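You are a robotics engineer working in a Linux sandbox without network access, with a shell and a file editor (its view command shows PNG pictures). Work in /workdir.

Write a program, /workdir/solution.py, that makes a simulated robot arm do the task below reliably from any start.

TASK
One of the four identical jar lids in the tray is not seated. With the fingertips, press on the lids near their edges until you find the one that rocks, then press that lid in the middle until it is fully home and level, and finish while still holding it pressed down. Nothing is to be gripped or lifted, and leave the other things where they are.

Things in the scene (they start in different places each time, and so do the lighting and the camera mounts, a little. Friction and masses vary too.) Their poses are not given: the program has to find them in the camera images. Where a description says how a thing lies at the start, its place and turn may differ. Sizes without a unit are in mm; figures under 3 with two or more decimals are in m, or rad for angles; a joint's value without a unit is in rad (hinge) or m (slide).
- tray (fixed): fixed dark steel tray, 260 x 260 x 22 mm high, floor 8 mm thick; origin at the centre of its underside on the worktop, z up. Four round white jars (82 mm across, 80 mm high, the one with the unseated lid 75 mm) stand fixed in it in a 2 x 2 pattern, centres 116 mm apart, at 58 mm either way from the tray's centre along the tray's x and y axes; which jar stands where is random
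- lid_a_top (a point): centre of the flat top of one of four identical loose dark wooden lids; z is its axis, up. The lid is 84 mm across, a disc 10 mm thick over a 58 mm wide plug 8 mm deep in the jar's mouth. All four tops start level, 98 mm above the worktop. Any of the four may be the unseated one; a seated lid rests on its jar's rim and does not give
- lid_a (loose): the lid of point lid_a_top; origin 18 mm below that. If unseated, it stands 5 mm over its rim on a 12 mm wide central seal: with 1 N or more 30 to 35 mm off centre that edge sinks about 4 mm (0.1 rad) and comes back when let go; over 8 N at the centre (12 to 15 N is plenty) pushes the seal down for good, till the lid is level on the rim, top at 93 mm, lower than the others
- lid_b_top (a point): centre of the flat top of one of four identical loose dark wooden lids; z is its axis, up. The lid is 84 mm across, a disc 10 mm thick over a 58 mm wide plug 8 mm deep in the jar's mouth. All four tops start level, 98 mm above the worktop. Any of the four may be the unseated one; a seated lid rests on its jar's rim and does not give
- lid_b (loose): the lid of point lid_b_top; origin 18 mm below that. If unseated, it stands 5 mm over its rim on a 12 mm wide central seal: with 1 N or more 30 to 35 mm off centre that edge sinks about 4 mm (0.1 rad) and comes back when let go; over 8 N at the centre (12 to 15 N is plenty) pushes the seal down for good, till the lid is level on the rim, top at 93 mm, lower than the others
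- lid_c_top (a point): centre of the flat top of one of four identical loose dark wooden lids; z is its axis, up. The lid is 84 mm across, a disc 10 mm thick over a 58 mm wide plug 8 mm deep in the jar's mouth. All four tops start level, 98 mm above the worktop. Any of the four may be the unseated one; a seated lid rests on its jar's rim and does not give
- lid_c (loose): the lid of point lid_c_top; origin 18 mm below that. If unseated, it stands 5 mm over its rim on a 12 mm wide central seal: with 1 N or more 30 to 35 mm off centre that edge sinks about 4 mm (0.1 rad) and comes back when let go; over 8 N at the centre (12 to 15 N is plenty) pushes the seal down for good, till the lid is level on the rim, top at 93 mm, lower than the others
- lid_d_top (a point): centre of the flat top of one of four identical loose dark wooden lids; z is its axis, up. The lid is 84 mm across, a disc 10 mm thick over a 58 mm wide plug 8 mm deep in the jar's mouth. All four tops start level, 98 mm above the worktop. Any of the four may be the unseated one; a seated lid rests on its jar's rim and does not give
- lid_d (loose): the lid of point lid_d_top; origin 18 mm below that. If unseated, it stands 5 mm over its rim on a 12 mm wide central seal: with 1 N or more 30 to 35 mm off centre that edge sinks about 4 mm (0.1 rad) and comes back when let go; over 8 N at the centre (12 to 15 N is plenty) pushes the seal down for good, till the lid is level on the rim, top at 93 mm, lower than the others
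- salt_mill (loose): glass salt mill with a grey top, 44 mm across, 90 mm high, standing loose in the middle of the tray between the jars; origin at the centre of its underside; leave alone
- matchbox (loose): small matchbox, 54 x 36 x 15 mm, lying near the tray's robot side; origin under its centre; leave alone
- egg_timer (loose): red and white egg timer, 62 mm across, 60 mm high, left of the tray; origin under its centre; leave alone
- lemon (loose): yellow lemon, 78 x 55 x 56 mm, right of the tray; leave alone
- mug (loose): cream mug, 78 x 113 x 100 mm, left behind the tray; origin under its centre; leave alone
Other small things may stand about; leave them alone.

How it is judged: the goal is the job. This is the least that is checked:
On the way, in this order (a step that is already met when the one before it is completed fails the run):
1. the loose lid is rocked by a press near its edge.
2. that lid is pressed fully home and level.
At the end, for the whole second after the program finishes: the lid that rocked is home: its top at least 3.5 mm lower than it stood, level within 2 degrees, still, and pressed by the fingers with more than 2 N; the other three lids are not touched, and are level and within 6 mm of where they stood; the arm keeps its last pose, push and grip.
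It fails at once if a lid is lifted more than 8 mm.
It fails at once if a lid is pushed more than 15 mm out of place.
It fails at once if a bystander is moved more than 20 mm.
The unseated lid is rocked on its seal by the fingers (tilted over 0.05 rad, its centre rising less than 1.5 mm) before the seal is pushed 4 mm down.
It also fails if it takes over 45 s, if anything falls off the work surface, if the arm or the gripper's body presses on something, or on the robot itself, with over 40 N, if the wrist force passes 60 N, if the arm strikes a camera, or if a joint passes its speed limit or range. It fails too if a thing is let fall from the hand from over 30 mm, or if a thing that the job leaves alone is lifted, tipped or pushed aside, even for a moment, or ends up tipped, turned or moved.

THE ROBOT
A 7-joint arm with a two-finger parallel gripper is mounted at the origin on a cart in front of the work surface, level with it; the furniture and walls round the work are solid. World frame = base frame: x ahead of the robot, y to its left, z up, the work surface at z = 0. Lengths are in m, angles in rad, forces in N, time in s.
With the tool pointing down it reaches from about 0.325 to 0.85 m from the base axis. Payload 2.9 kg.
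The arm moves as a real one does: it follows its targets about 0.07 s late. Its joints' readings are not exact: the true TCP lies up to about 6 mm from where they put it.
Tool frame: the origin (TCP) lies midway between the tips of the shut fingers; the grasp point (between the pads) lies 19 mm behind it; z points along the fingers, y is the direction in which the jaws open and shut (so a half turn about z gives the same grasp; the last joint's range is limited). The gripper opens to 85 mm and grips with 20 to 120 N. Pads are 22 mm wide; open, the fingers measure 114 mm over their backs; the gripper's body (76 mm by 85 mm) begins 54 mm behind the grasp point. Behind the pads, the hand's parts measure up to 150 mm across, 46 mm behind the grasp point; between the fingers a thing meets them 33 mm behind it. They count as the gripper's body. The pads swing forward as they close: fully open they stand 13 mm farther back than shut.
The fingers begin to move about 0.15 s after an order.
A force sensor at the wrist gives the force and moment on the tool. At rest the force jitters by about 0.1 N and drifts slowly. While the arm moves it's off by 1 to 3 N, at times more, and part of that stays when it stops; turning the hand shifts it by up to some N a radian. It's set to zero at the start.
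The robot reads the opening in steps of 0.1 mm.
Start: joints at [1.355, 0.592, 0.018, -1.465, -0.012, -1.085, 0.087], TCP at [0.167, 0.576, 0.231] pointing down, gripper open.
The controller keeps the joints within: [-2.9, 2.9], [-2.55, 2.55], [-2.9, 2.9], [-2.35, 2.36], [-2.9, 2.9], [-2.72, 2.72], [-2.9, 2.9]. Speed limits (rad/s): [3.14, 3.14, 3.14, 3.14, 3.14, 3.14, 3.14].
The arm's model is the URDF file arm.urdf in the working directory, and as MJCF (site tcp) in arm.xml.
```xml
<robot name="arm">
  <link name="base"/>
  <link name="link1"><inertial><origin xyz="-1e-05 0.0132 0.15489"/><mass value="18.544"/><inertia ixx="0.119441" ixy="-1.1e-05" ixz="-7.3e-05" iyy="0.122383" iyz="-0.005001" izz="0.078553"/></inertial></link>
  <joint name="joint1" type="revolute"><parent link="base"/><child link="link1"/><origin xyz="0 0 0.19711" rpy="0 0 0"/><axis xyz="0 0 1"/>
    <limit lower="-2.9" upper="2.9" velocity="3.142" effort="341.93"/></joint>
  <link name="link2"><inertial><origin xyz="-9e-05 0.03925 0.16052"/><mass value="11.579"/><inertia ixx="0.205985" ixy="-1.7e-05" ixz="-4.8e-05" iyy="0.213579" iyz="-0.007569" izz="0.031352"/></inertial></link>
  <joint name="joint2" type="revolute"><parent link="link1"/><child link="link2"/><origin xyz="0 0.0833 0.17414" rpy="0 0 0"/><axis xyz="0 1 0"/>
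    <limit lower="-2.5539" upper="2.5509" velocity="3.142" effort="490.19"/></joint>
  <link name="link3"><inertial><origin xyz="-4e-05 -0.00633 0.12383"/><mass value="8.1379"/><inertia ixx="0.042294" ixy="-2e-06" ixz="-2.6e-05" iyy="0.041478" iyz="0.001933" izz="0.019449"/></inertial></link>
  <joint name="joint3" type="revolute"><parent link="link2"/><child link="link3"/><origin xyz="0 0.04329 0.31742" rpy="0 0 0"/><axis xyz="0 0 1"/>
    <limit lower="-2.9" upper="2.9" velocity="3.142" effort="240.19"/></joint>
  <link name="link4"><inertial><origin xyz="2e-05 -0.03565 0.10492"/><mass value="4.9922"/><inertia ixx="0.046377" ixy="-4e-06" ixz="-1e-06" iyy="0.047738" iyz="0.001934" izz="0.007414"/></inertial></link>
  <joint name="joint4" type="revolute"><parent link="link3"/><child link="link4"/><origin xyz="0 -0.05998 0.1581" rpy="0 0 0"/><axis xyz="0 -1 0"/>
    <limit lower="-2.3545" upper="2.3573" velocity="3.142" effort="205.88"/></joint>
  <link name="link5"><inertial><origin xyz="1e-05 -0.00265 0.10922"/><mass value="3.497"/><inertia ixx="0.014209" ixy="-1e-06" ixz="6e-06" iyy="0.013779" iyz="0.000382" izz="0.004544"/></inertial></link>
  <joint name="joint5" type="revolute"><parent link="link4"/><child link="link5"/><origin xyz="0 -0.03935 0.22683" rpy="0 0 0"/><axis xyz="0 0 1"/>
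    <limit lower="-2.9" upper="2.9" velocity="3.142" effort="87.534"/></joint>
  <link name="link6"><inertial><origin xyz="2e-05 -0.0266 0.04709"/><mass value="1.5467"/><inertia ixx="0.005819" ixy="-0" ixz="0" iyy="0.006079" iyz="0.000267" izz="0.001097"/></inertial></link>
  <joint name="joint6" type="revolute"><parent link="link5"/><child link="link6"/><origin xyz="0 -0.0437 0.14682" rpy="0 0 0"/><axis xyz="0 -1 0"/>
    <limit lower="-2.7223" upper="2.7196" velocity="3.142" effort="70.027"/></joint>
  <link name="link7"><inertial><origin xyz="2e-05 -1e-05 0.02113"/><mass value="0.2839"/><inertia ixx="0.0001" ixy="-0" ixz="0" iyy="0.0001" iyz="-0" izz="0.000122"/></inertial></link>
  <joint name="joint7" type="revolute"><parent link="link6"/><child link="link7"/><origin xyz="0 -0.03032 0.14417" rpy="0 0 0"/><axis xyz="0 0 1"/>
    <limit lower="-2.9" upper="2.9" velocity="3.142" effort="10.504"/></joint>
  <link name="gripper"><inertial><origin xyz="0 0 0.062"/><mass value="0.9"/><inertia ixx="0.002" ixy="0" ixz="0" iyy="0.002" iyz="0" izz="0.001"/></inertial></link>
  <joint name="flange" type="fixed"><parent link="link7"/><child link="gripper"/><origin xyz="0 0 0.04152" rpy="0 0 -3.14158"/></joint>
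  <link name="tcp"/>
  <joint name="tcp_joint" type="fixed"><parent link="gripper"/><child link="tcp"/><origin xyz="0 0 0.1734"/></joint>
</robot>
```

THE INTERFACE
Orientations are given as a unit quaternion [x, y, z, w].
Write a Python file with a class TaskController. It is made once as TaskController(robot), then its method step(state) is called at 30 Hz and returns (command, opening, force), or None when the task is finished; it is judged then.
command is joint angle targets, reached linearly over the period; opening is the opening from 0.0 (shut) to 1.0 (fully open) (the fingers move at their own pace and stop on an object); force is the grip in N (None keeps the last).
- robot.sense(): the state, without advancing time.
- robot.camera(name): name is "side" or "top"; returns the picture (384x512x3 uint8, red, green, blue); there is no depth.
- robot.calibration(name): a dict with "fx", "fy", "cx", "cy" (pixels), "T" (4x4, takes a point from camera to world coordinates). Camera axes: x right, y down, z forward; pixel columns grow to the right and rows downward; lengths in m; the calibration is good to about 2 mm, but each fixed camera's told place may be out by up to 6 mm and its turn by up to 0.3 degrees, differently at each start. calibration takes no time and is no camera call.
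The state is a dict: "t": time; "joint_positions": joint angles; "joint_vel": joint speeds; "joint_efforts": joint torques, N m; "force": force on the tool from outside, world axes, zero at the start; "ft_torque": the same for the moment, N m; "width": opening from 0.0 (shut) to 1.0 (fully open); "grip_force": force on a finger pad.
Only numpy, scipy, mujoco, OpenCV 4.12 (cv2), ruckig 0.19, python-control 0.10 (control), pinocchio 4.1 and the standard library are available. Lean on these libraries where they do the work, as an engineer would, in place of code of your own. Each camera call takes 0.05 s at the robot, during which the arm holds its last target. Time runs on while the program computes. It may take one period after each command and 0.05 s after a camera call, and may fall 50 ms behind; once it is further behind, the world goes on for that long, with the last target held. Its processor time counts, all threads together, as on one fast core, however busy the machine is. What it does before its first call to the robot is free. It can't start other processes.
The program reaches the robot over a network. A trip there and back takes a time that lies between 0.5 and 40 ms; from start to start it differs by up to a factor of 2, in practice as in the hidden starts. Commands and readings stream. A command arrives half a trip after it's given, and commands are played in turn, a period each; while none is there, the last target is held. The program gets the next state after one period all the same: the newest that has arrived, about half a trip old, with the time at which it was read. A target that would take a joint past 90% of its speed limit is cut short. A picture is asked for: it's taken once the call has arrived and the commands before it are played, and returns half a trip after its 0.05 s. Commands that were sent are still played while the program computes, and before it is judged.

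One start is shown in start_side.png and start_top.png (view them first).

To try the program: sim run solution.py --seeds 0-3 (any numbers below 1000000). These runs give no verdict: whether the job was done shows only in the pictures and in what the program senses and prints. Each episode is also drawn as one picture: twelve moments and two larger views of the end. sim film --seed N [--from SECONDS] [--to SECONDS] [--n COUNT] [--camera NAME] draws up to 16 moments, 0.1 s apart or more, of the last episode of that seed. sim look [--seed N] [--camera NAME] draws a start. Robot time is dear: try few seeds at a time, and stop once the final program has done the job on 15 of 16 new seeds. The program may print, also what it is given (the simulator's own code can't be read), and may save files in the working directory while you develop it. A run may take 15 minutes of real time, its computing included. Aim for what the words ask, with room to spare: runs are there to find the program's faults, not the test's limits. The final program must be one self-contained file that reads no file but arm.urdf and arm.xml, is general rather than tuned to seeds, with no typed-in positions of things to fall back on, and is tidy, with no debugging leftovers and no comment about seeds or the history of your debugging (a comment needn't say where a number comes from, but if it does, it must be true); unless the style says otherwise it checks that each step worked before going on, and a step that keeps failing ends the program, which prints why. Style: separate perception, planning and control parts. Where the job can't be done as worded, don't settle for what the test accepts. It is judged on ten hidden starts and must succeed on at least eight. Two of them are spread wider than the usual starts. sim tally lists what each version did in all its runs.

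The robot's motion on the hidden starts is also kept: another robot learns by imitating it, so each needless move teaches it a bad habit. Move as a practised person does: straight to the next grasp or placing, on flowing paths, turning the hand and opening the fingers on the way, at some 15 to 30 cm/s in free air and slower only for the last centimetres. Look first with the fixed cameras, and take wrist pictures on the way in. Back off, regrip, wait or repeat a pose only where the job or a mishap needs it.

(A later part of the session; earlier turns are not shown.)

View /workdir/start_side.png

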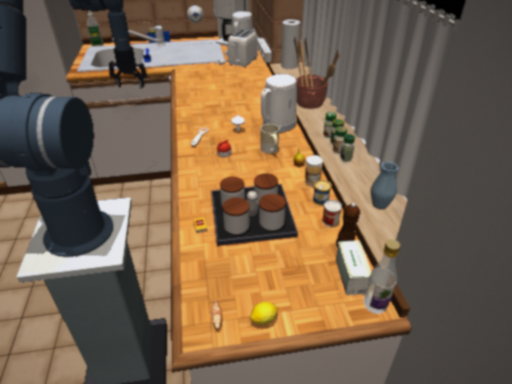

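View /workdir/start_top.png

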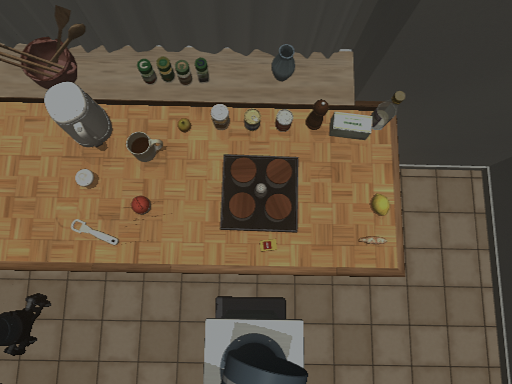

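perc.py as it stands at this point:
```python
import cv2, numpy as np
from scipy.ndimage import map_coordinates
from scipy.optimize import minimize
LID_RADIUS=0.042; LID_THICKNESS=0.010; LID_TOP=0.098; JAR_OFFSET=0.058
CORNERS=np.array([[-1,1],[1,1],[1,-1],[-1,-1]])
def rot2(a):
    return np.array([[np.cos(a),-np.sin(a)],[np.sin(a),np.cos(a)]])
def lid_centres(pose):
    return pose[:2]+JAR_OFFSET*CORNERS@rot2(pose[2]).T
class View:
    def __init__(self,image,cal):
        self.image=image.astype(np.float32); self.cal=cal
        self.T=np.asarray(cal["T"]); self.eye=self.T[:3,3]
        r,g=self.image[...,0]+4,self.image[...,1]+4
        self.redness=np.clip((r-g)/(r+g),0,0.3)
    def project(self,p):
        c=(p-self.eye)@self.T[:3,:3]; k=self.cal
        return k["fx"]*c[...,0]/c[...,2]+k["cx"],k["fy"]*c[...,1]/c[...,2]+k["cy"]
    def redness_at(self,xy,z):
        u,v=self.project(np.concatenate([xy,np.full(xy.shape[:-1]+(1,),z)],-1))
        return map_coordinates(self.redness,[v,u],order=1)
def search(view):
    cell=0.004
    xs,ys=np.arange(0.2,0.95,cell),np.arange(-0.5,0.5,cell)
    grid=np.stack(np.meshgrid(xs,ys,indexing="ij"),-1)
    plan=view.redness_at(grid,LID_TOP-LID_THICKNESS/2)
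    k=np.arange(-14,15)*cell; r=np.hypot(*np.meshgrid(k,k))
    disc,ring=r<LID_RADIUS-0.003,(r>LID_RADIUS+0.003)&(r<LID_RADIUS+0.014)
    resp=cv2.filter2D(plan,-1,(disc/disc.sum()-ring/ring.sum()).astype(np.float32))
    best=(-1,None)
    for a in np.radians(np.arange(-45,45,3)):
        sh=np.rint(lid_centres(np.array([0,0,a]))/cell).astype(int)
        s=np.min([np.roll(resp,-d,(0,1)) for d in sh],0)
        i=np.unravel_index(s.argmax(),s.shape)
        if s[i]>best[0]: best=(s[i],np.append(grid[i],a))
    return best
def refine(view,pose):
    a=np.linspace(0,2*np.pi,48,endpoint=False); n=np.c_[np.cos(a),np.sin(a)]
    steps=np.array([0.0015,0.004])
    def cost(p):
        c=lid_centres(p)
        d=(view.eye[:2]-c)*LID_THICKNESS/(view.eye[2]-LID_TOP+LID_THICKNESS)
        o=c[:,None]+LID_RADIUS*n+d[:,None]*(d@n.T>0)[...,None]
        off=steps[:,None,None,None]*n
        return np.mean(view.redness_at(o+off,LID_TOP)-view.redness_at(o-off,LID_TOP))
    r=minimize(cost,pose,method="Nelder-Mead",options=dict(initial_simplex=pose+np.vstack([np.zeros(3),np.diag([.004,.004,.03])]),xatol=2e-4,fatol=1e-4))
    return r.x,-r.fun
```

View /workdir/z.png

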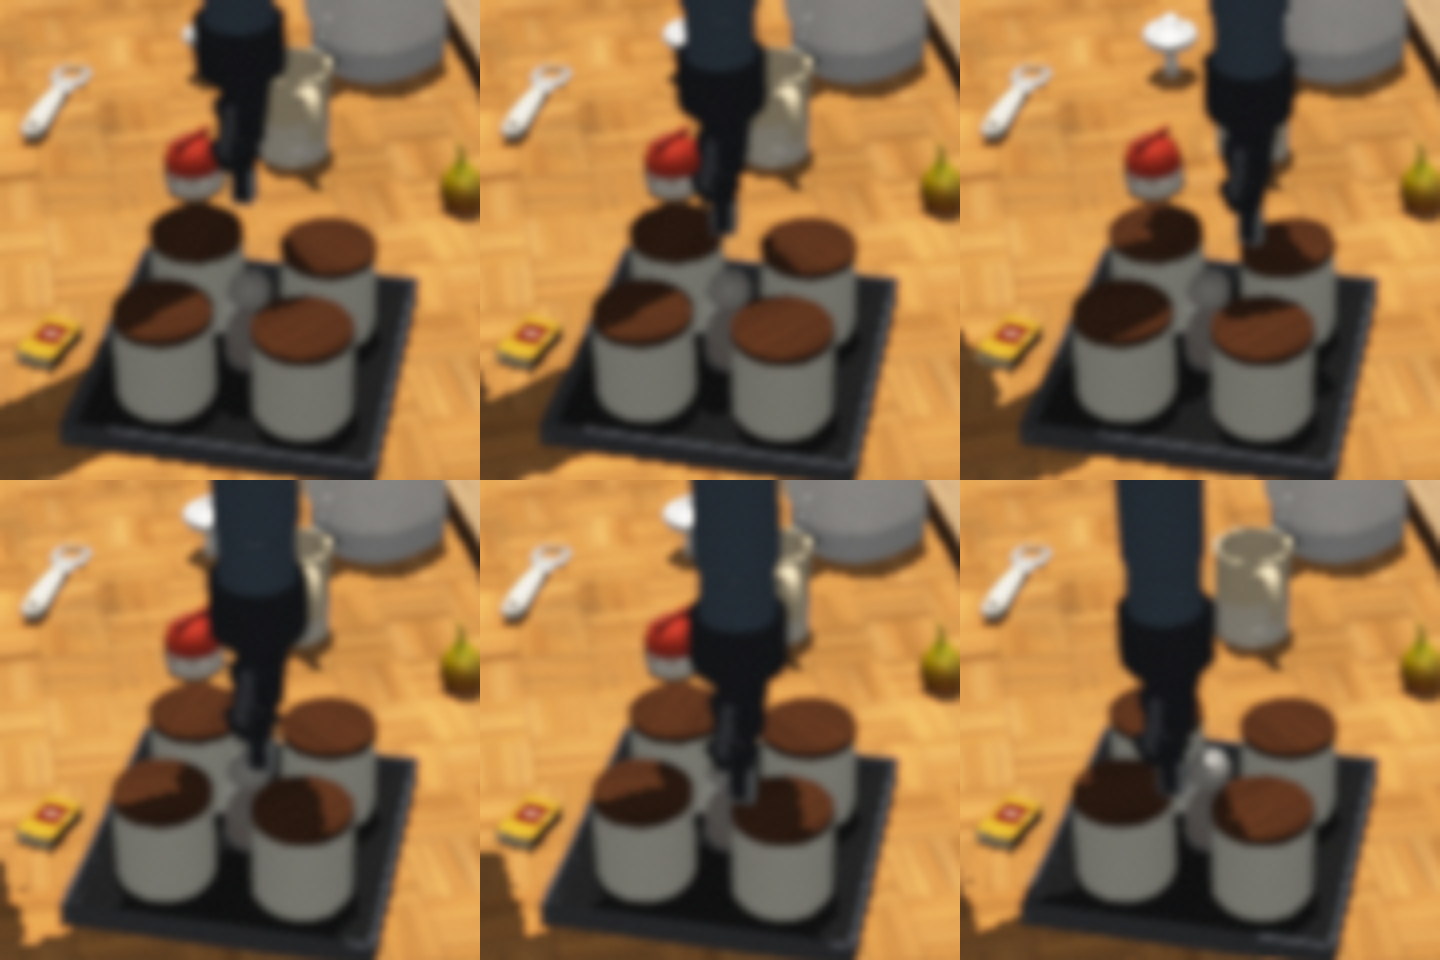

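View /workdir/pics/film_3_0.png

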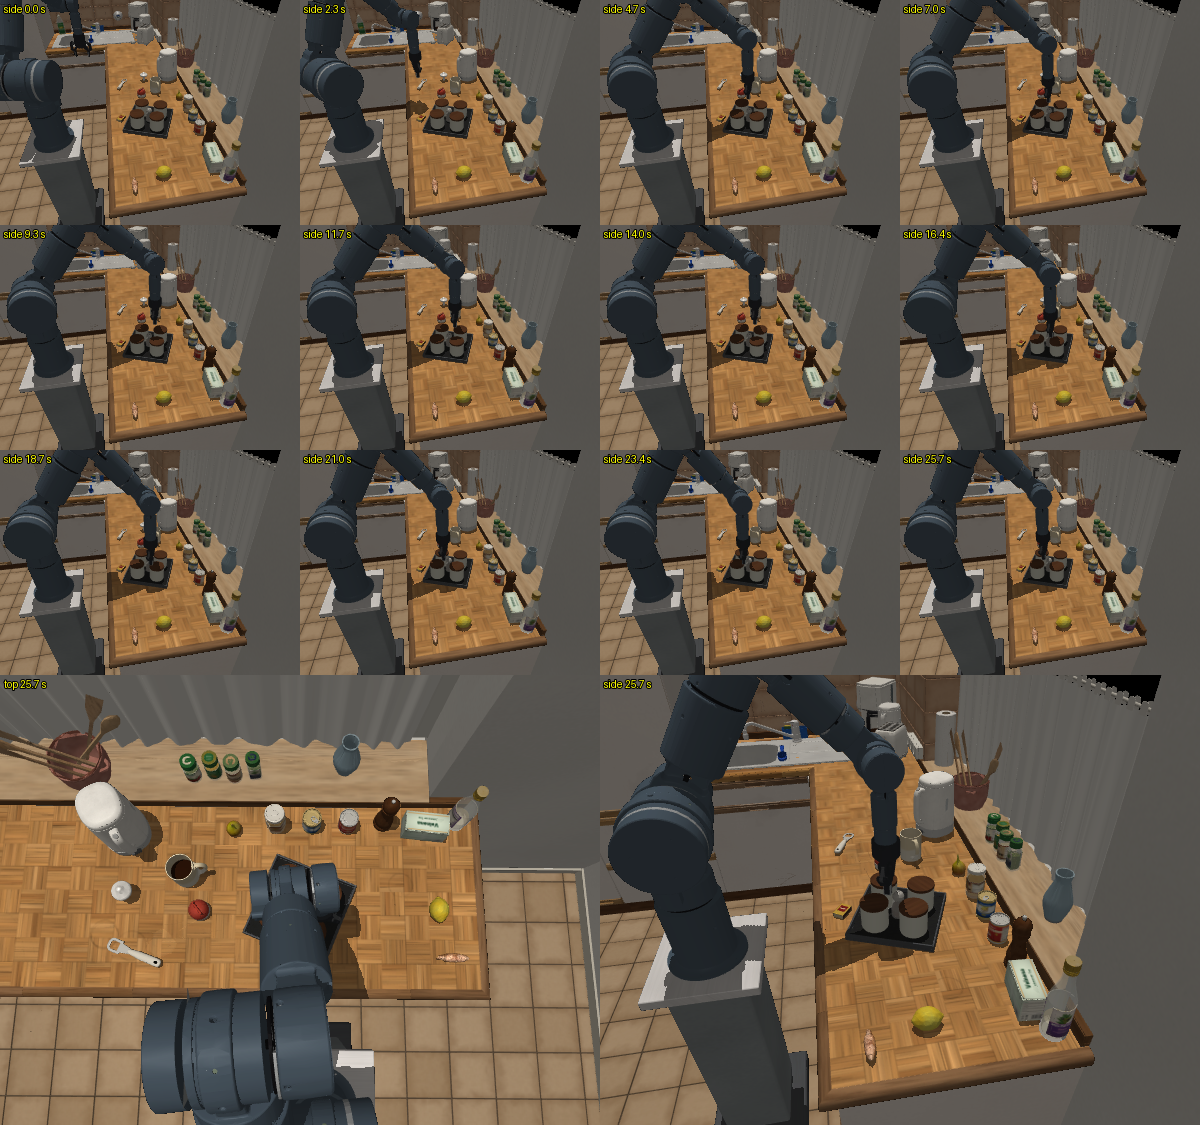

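```bash
cd /workdir; cat > solution.py <<'E'
"""Find the jar lid that rocks and press it home.

Perception  finds the four lids in the fixed cameras and reads each press by touch.
Planning    chooses where to press and shapes the moves between the presses.
Control     follows those moves with the shut fingertips and stops them on force.
"""
from dataclasses import dataclass

import cv2
import mujoco
import numpy as np
from ruckig import InputParameter, Ruckig, Trajectory
from scipy.ndimage import map_coordinates
from scipy.optimize import minimize
from scipy.spatial.transform import Rotation

PERIOD = 1 / 30

LID_RADIUS = 0.042
LID_THICKNESS = 0.010
LID_TOP = 0.098
JAR_OFFSET = 0.058
# The jars' quadrants in the tray's frame, in a round that starts on the hand's side.
QUADRANTS = np.array([[-1, 1], [1, 1], [1, -1], [-1, -1]])


class TaskFailed(Exception):
    """A step did not work and cannot be put right."""


# ------------------------------------------------------------------ perception

SEARCH_X, SEARCH_Y, SEARCH_CELL = (0.2, 0.95), (-0.55, 0.55), 0.004
MIN_PATTERN_SCORE = 0.035
MIN_OUTLINE_SCORE = 0.02
MAX_VIEW_DISAGREEMENT = 0.035
CAMERA_PLACE_SIGMA, CAMERA_TURN_SIGMA = 0.003, np.radians(0.15)

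WRIST_TO_TIP = 0.22     # rough lever, to express a wrist moment as a side force at the tip
ROCKING_LOAD = 0.5      # a rocking lid resists with more than this before it stops the tip
ROCKING_GIVE = 0.0015   # a rocking lid stops the tip at least this far below a seated one


def lid_centres(pose):
    """World xy of the four lids for a tray pose (x, y, yaw)."""
    c, s = np.cos(pose[2]), np.sin(pose[2])
    return pose[:2] + JAR_OFFSET * QUADRANTS @ np.array([[c, s], [-s, c]])


class View:
    """One calibrated picture, reduced to redness, in which the wooden lids stand out."""

    def __init__(self, robot, name):
        image = robot.camera(name).astype(np.float32) + 4
        red, green = image[..., 0], image[..., 1]
        self.redness = np.clip((red - green) / (red + green), 0, 0.3)
        self.cal = robot.calibration(name)
        transform = np.asarray(self.cal["T"])
        self.axes, self.eye = transform[:3, :3], transform[:3, 3]

    def redness_at(self, xy, z):
        points = np.concatenate([xy, np.full(xy.shape[:-1] + (1,), z)], axis=-1)
        p = (points - self.eye) @ self.axes
        column = self.cal["fx"] * p[..., 0] / p[..., 2] + self.cal["cx"]
        row = self.cal["fy"] * p[..., 1] / p[..., 2] + self.cal["cy"]
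        return map_coordinates(self.redness, [row, column], order=1)

    def search_pattern(self):
        """Coarse tray pose: where the weakest of four discs in a square is strongest."""
        grid = np.stack(np.meshgrid(np.arange(*SEARCH_X, SEARCH_CELL),
                                    np.arange(*SEARCH_Y, SEARCH_CELL), indexing="ij"), axis=-1)
        span = np.arange(-14, 15) * SEARCH_CELL
        beyond_edge = np.hypot(*np.meshgrid(span, span)) - LID_RADIUS
        disc, ring = beyond_edge < -0.003, (beyond_edge > 0.003) & (beyond_edge < 0.014)
        kernel = (disc / disc.sum() - ring / ring.sum()).astype(np.float32)
        discs = cv2.filter2D(self.redness_at(grid, LID_TOP - LID_THICKNESS / 2), -1, kernel)
        best_pose, best_score = None, -np.inf
        for yaw in np.radians(np.arange(-45, 45, 3)):
            shifts = np.rint(lid_centres(np.array([0, 0, yaw])) / SEARCH_CELL).astype(int)
            score = np.min([np.roll(discs, -shift, (0, 1)) for shift in shifts], axis=0)
            peak = np.unravel_index(score.argmax(), score.shape)
            if score[peak] > best_score:
                best_pose, best_score = np.append(grid[peak], yaw), score[peak]
        return best_pose, best_score

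    def fit_outlines(self, guess):
        """Fine tray pose: the one with the most contrast across the lids' outlines."""
        angles = np.linspace(0, 2 * np.pi, 48, endpoint=False)
        normals = np.column_stack([np.cos(angles), np.sin(angles)])
        across = np.array([0.0015, 0.004])[:, None, None, None] * normals

        def cost(pose):
            centres = lid_centres(pose)
            # The lid's side widens its outline towards the camera.
            side = ((self.eye[:2] - centres) * LID_THICKNESS
                    / (self.eye[2] - LID_TOP + LID_THICKNESS))
            outline = (centres[:, None] + LID_RADIUS * normals
                       + side[:, None] * (side @ normals.T > 0)[..., None])
            return np.mean(self.redness_at(outline + across, LID_TOP)
                           - self.redness_at(outline - across, LID_TOP))

        simplex = guess + np.vstack([np.zeros(3), np.diag([0.004, 0.004, 0.03])])
        fit = minimize(cost, guess, method="Nelder-Mead",
                       options={"initial_simplex": simplex, "xatol": 2e-4, "fatol": 1e-4})
        return fit.x, -fit.fun

    def weight(self, xy):
        """Inverse covariance of a place on the lids' plane, from the mount's uncertainty."""
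        ray = np.append(xy, LID_TOP) - self.eye
        distance = np.linalg.norm(ray)
        variance = CAMERA_PLACE_SIGMA ** 2 + (CAMERA_TURN_SIGMA * distance) ** 2
        return (np.eye(2) - np.outer(ray[:2], ray[:2]) / distance ** 2) / variance


def locate_tray(robot):
    """Tray pose (x, y, yaw) from the top camera, averaged with the side one if that agrees."""
    for _ in range(3):
        top = View(robot, "top")
        guess, score = top.search_pattern()
        if score > MIN_PATTERN_SCORE:
            break
    else:
        raise TaskFailed("the four lids were not found in the top picture")
    pose, _ = top.fit_outlines(guess)
    side = View(robot, "side")
    other, score = side.fit_outlines(pose)
    if score > MIN_OUTLINE_SCORE and np.linalg.norm(other[:2] - pose[:2]) < MAX_VIEW_DISAGREEMENT:
        w_top, w_side = top.weight(pose[:2]), side.weight(pose[:2])
        pose[:2] = np.linalg.solve(w_top + w_side, w_top @ pose[:2] + w_side @ other[:2])
    return pose


def tip_load(state):
    """Side and upward loads on the fingertips; the moments show the side loads best."""
    return np.append(np.asarray(state["ft_torque"][:2]) / WRIST_TO_TIP, state["force"][2])


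@dataclass
class Touch:
    """Tip heights and loads during one slow descent, up to the firm contact that ended it."""
    heights: np.ndarray
    loads: np.ndarray

    @property
    def stop(self):
        return self.heights[-1]

    @property
    def yielding_load(self):
        """Load just above the stop, beyond that in free air: nil on a lid that does not give."""
        above = self.heights - self.stop
        near = (above > 0.0006) & (above < 0.0025)
        free = (above > 0.0045) & (above < 0.009)
        if near.sum() < 3 or free.sum() < 3:
            return 0.0
        extra = np.median(self.loads[near], axis=0) - np.median(self.loads[free], axis=0)
        return np.linalg.norm(extra) if extra[2] > 0 else 0.0


def rocking_lid(touches, top):
    """The lid whose edge sank below `top`; with nothing to compare, one that felt soft."""
    lowest = min(touches, key=lambda lid: touches[lid].stop)
    if top - touches[lowest].stop > ROCKING_GIVE:
        return lowest
    if len(touches) == 1 and touches[lowest].yielding_load > ROCKING_LOAD:
        return lowest
    return None


# -------------------------------------------------------------------- planning

EDGE_OFFSET = 0.039        # the 22 mm wide tips then cover the lid from 28 mm to its edge
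EDGE_RETRY_STEP = 0.012
FIRST_STANDOFF = 0.014     # slow descent begins this far above lids not yet touched
STANDOFF = 0.004           # and this far above them once their height has been felt
HOP_HEIGHT = 0.018
DEEPEST_TOUCH = 0.013      # no contact this far below the lids' tops is a miss

TRAVEL_SPEED, VERTICAL_SPEED, TOUCH_SPEED = 0.28, 0.12, 0.010
ACCELERATION, JERK = 1.0, 10.0
LIFT_LEAD = 0.25           # time to clear the lid before moving sideways
DESCENT_LAG = 0.15         # time by which the descent outlasts the sideways move


def edge_point(pose, lid, offset):
    """Where to press a lid: on the side that faces the other row, well clear of the mill."""
    tray_x = np.array([np.cos(pose[2]), np.sin(pose[2])])
    return lid_centres(pose)[lid] - QUADRANTS[lid, 0] * offset * tray_x


class Stroke:
    """Jerk-limited progress over a distance, from rest to a given speed."""

    def __init__(self, distance, speed, end_speed=0.0):
        request = InputParameter(1)
        request.current_position, request.target_position = [0.0], [distance]
        request.target_velocity = [end_speed]
        request.max_velocity, request.max_acceleration = [speed], [ACCELERATION]
        request.max_jerk = [JERK]
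        self.trajectory = Trajectory(1)
        Ruckig(1).calculate(request, self.trajectory)
        self.duration, self.end_speed = self.trajectory.duration, end_speed

    def __call__(self, t):
        within = float(np.clip(t, 0.0, self.duration))
        return self.trajectory.at_time(within)[0][0] + self.end_speed * max(t - self.duration, 0.0)


def plan_arc(start, goal, apex):
    """Poses (x, y, z, yaw), a period apart, that blend a lift, a traverse and a descent.

    The arc arrives heading straight down at TOUCH_SPEED, so that the touch follows on.
    """
    apex = max(apex, start[2])
    distance = max(np.linalg.norm(goal[:2] - start[:2]), 1e-6)
    lift = Stroke(apex - start[2], VERTICAL_SPEED)
    traverse = Stroke(distance, TRAVEL_SPEED)
    descent = Stroke(apex - goal[2], VERTICAL_SPEED, TOUCH_SPEED)
    t_traverse = min(LIFT_LEAD, lift.duration)
    t_descent = max(lift.duration, t_traverse + traverse.duration + DESCENT_LAG - descent.duration)
    poses = []
    for t in np.arange(PERIOD, t_descent + descent.duration + PERIOD, PERIOD):
        pose = start + (goal - start) * traverse(t - t_traverse) / distance
        pose[2] = start[2] + lift(t) - descent(t - t_descent)
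        poses.append(pose)
    return poses


# --------------------------------------------------------------------- control

GRIP_FORCE = 25.0
TOUCH_FORCE = 3.5          # enough to rock a lid, too little to move its seal
COLLISION_FORCE = 20.0
SEAT_FORCE, MAX_SEAT_FORCE, MIN_HOLD_FORCE = 13.0, 24.0, 6.0
SEAT_SPEED, FINAL_SPEED = 0.008, 0.003
SEAT_DEPTH = 0.004         # of the seal's 5 mm, allowing for the error in the felt heights
SETTLE_TIME = 0.3


class Kinematics:
    """Forward and inverse kinematics of the TCP."""

    MOVING = [0, 1, 3, 4, 5, 6]    # holding joint 3 fixes the elbow's redundancy

    def __init__(self):
        self.model = mujoco.MjModel.from_xml_path("arm.xml")
        self.data = mujoco.MjData(self.model)
        self.site = self.data.site("tcp")

    def forward(self, joints):
        self.data.qpos[:] = joints
        mujoco.mj_kinematics(self.model, self.data)
        return self.site.xpos.copy(), self.site.xmat.reshape(3, 3).copy()

    def inverse(self, pose, seed):
        """Joints near `seed` that point the tool down at (x, y, z, yaw)."""
        wanted = Rotation.from_euler("xz", [np.pi, pose[3]]).as_matrix()
        joints, jacobian = np.array(seed), np.zeros((6, 7))
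        for _ in range(3):
            position, axes = self.forward(joints)
            mujoco.mj_comPos(self.model, self.data)
            mujoco.mj_jacSite(self.model, self.data, jacobian[:3], jacobian[3:], self.site.id)
            error = np.append(pose[:3] - position, Rotation.from_matrix(wanted @ axes.T).as_rotvec())
            joints[self.MOVING] += np.linalg.lstsq(jacobian[:, self.MOVING], error, rcond=1e-3)[0]
        if np.linalg.norm(error) > 1e-3 or np.any(np.abs(joints) > self.model.jnt_range[:, 1] - 0.03):
            raise TaskFailed(f"the point {pose[:3].round(3)} is out of reach")
        return joints


class Arm:
    """Motion primitives; each is a generator of joint targets, one per period."""

    def __init__(self, kinematics, state):
        self.kinematics, self.state = kinematics, state
        self.joints = np.array(state["joint_positions"], dtype=float)
        position, axes = kinematics.forward(self.joints)
        self.pose = np.append(position, np.arctan2(axes[1, 0], axes[0, 0]))
        self.force_zero = 0.0

    @property
    def height(self):
        return self.kinematics.forward(self.state["joint_positions"])[0][2]

    @property
    def push(self):
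        return self.state["force"][2] - self.force_zero

    def aim(self, pose):
        self.pose, self.joints = pose, self.kinematics.inverse(pose, self.joints)
        return self.joints

    def lower(self, speed):
        return self.aim(self.pose - [0, 0, speed * PERIOD, 0])

    def fly(self, goal, apex):
        """Follow an arc to `goal`, and zero the force on the readings taken in free air."""
        readings = []
        for i, pose in enumerate(plan_arc(self.pose, goal, apex)):
            yield self.aim(pose)
            if i * PERIOD > 2 * LIFT_LEAD:
                readings.append(self.state["force"][2])
                if np.linalg.norm(self.state["force"]) > COLLISION_FORCE:
                    raise TaskFailed("the hand met something on its way to a lid")
        if readings:
            self.force_zero = np.median(readings[-30:])

    def touch(self, floor):
        """Descend to a firm contact; returns the Touch, or None if there is none above `floor`."""
        heights, loads = [], []
        while self.pose[2] > floor:
            yield self.lower(TOUCH_SPEED)
            heights.append(self.height)
            loads.append(tip_load(self.state))
            if self.push > TOUCH_FORCE:
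                return Touch(np.array(heights), np.array(loads))
        return None

    def seat(self, top):
        """Press on until the lid stops, and keep the push; returns whether the lid is home."""
        while self.pose[2] > top - DEEPEST_TOUCH:
            nearly_home = top - self.height > SEAT_DEPTH
            if self.push > (SEAT_FORCE if nearly_home else MAX_SEAT_FORCE):
                break
            yield self.lower(FINAL_SPEED if nearly_home or self.push > SEAT_FORCE else SEAT_SPEED)
        for _ in range(round(SETTLE_TIME / PERIOD)):
            yield self.joints
        return top - self.height > SEAT_DEPTH and self.push > MIN_HOLD_FORCE


class TaskController:
    """Presses the lids' edges in turn until one rocks, then presses that one home."""

    def __init__(self, robot):
        kinematics = Kinematics()
        self.robot = robot
        self.arm = Arm(kinematics, robot.sense())
        self.tray = None
        self.top = None    # the lids' height as felt, in the arm's own readings
        self.job = self.run()

    def step(self, state):
        self.arm.state = state
        try:
            return next(self.job), 0.0, GRIP_FORCE
        except StopIteration:
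            return None
        except TaskFailed as reason:
            print(f"Stopped: {reason}.")
            return None

    def run(self):
        self.tray = locate_tray(self.robot)
        touches = {}
        for lid in range(len(QUADRANTS)):
            touches[lid] = yield from self.press_edge(lid)
            loose = rocking_lid(touches, self.top)
            if loose is not None and (yield from self.press_home(loose, touches[loose])):
                return
        raise TaskFailed("none of the four lids rocked")

    def touch_at(self, xy, expected):
        """Fly to a point on a lid expected at a height (None if unknown) and touch it."""
        top, standoff = (LID_TOP, FIRST_STANDOFF) if expected is None else (expected, STANDOFF)
        yield from self.arm.fly(np.array([*xy, top + standoff, self.tray[2]]), top + HOP_HEIGHT)
        touch = yield from self.arm.touch(top - DEEPEST_TOUCH)
        if touch is not None:
            self.top = touch.stop if self.top is None else max(self.top, touch.stop)
        return touch

    def press_edge(self, lid):
        for offset in (EDGE_OFFSET, EDGE_OFFSET - EDGE_RETRY_STEP):
            touch = yield from self.touch_at(edge_point(self.tray, lid, offset), self.top)
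            if touch is not None:
                return touch
        raise TaskFailed(f"the fingertips missed the edge of lid {lid} twice")

    def press_home(self, lid, edge):
        """Seat a lid; returns False, without pressing, if its middle shows that it did not rock."""
        expected = max(self.top, edge.stop + SEAT_DEPTH)
        middle = yield from self.touch_at(lid_centres(self.tray)[lid], expected)
        if middle is None:
            raise TaskFailed(f"the fingertips missed the middle of lid {lid}")
        give = self.top - edge.stop
        if give < ROCKING_GIVE:
            return False
        for _ in range(2):
            if (yield from self.arm.seat(self.top)):
                print(f"Lid {lid} rocked by {1e3 * give:.1f} mm at its edge; it is now "
                      f"{1e3 * (self.top - self.arm.height):.1f} mm down, "
                      f"held with {self.arm.push:.0f} N.")
                return True
        raise TaskFailed(f"lid {lid} would not go home")
E
cat > dbg_tail.py <<'E'

import pickle,time,os
_Base=TaskController
class TaskController(_Base):
    def __init__(s,robot):
        super().__init__(robot); s.log=[]; s.extra=0; s.touches=[]
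        of=View.fit_outlines
        def fo(v,g):
            r=of(v,g);print('fit',r[0].round(4),round(r[1],3));return r
        View.fit_outlines=fo
    def touch_at(s,xy,e):
        t=yield from super().touch_at(xy,e)
        print('touch',None if t is None else '%.2f soft %.2f n %d zero %.2f t %.2f'%(t.stop*1e3,t.yielding_load,len(t.heights),s.arm.force_zero,s.arm.state['t']))
        return t
    def step(s,st):
        r=super().step(st) if not s.extra else None
        s.log.append((st,s.arm.pose.copy(),s.arm.kinematics.forward(st['joint_positions'])[0]))
        if r is None:
            s.extra+=1
            if s.extra<36: return s.arm.joints,0.0,GRIP_FORCE
            print('after hold %.2f mm %.1f N'%(s.arm.height*1e3,s.arm.push))
            pickle.dump((s.log,s.robot.camera('side')),open('log_%.2f.pkl'%time.time(),'wb'))
        return r
E
cat > show.py <<'E'
import pickle,glob,numpy as np,cv2,sys
fs=sorted(glob.glob('log_*.pkl'))[-int(sys.argv[1]):]
rows=[]
for f in fs:
    log,_=pickle.load(open(f,'rb'))
    t=np.array([l[0]['t'] for l in log]);c=np.array([l[1] for l in log]);m=np.array([l[2] for l in log]);F=np.array([l[0]['force'] for l in log])
    im=np.full((400,1600,3),255,np.uint8);X=(t/13*1600)
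    def pl(y,col):cv2.polylines(im,[np.c_[X,400-y].astype(np.int32)],False,col,1,cv2.LINE_AA)
    for k in range(0,400,50):cv2.line(im,(0,k),(1600,k),(225,)*3)
    for k in range(13):cv2.line(im,(int(k/13*1600),0),(int(k/13*1600),400),(225,)*3)
    pl((c[:,2]-.085)*1e4,(200,150,0));pl((m[:,2]-.085)*1e4,(255,0,0));pl(F[:,2]*10+50,(0,0,255));pl(np.hypot(F[:,0],F[:,1])*10+50,(0,150,255))
    pl(np.r_[0,np.linalg.norm(np.diff(m[:,:2],axis=0),axis=1)*30]*1000,(0,150,0))
    rows.append(im)
cv2.imwrite('p.png',np.vstack(rows))
E
cat solution.py dbg_tail.py > dbg.py; sim run dbg.py --seeds 0-2; python show.py 3
```

View /workdir/p.png

```text
seed 0: ran (11.72 s)
  peaks (forces smoothed over 0.04 s; joint_speed as a share of its limit): {'wrist_N': 17.31, 'joint_speed': 0.18}
  printed:
    fit [ 0.5587  0.0536 -0.3916] 0.158
    fit [ 0.5521  0.0616 -0.3913] 0.063
    touch 94.74 soft 0.00 n 54 zero 0.24 t 4.62
    touch 90.98 soft 1.22 n 25 zero 0.41 t 6.39
    touch 94.30 soft 0.00 n 16 zero 1.31 t 7.86
    Lid 1 rocked by 3.8 mm at its edge; it is now 5.4 mm down, held with 15 N.
    after hold 89.36 mm 15.5 N
seed 1: ran (14.04 s)
  peaks (forces smoothed over 0.04 s; joint_speed as a share of its limit): {'wrist_N': 17.39, 'joint_speed': 0.18}
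  printed:
    fit [0.4961 0.18   0.3581] 0.166
    fit [0.5045 0.1754 0.3582] 0.05
    touch 95.02 soft 0.00 n 53 zero 0.35 t 4.05
    touch 94.83 soft 0.00 n 15 zero 0.86 t 5.48
    touch 94.84 soft 0.57 n 16 zero 0.55 t 7.22
    touch 90.20 soft 0.41 n 28 zero 1.08 t 9.08
    touch 95.22 soft 0.40 n 14 zero 0.75 t 10.48
    Lid 3 rocked by 5.0 mm at its edge; it is now 4.9 mm down, held with 16 N.
    after hold 90.27 mm 16.2 N
seed 2: ran (11.97 s)
  peaks (forces smoothed over 0.04 s; joint_speed as a share of its limit): {'wrist_N': 16.51, 'joint_speed': 0.19}
  printed:
    fit [ 0.5807 -0.047  -0.3266] 0.164
    fit [ 0.5789 -0.0341 -0.3174] 0.082
    touch 94.72 soft 0.00 n 53 zero 0.22 t 4.92
    touch 91.24 soft 1.07 n 24 zero 1.00 t 6.65
    touch 94.19 soft 0.24 n 17 zero 0.82 t 8.15
    Lid 1 rocked by 3.5 mm at its edge; it is now 5.4 mm down, held with 15 N.
    after hold 89.30 mm 14.8 N
seed 0 drawn, picture: /workdir/pics/film_6_0.png
seed 1 drawn, picture: /workdir/pics/film_6_1.png
seed 2 drawn, picture: /workdir/pics/film_6_2.png
3 run
```

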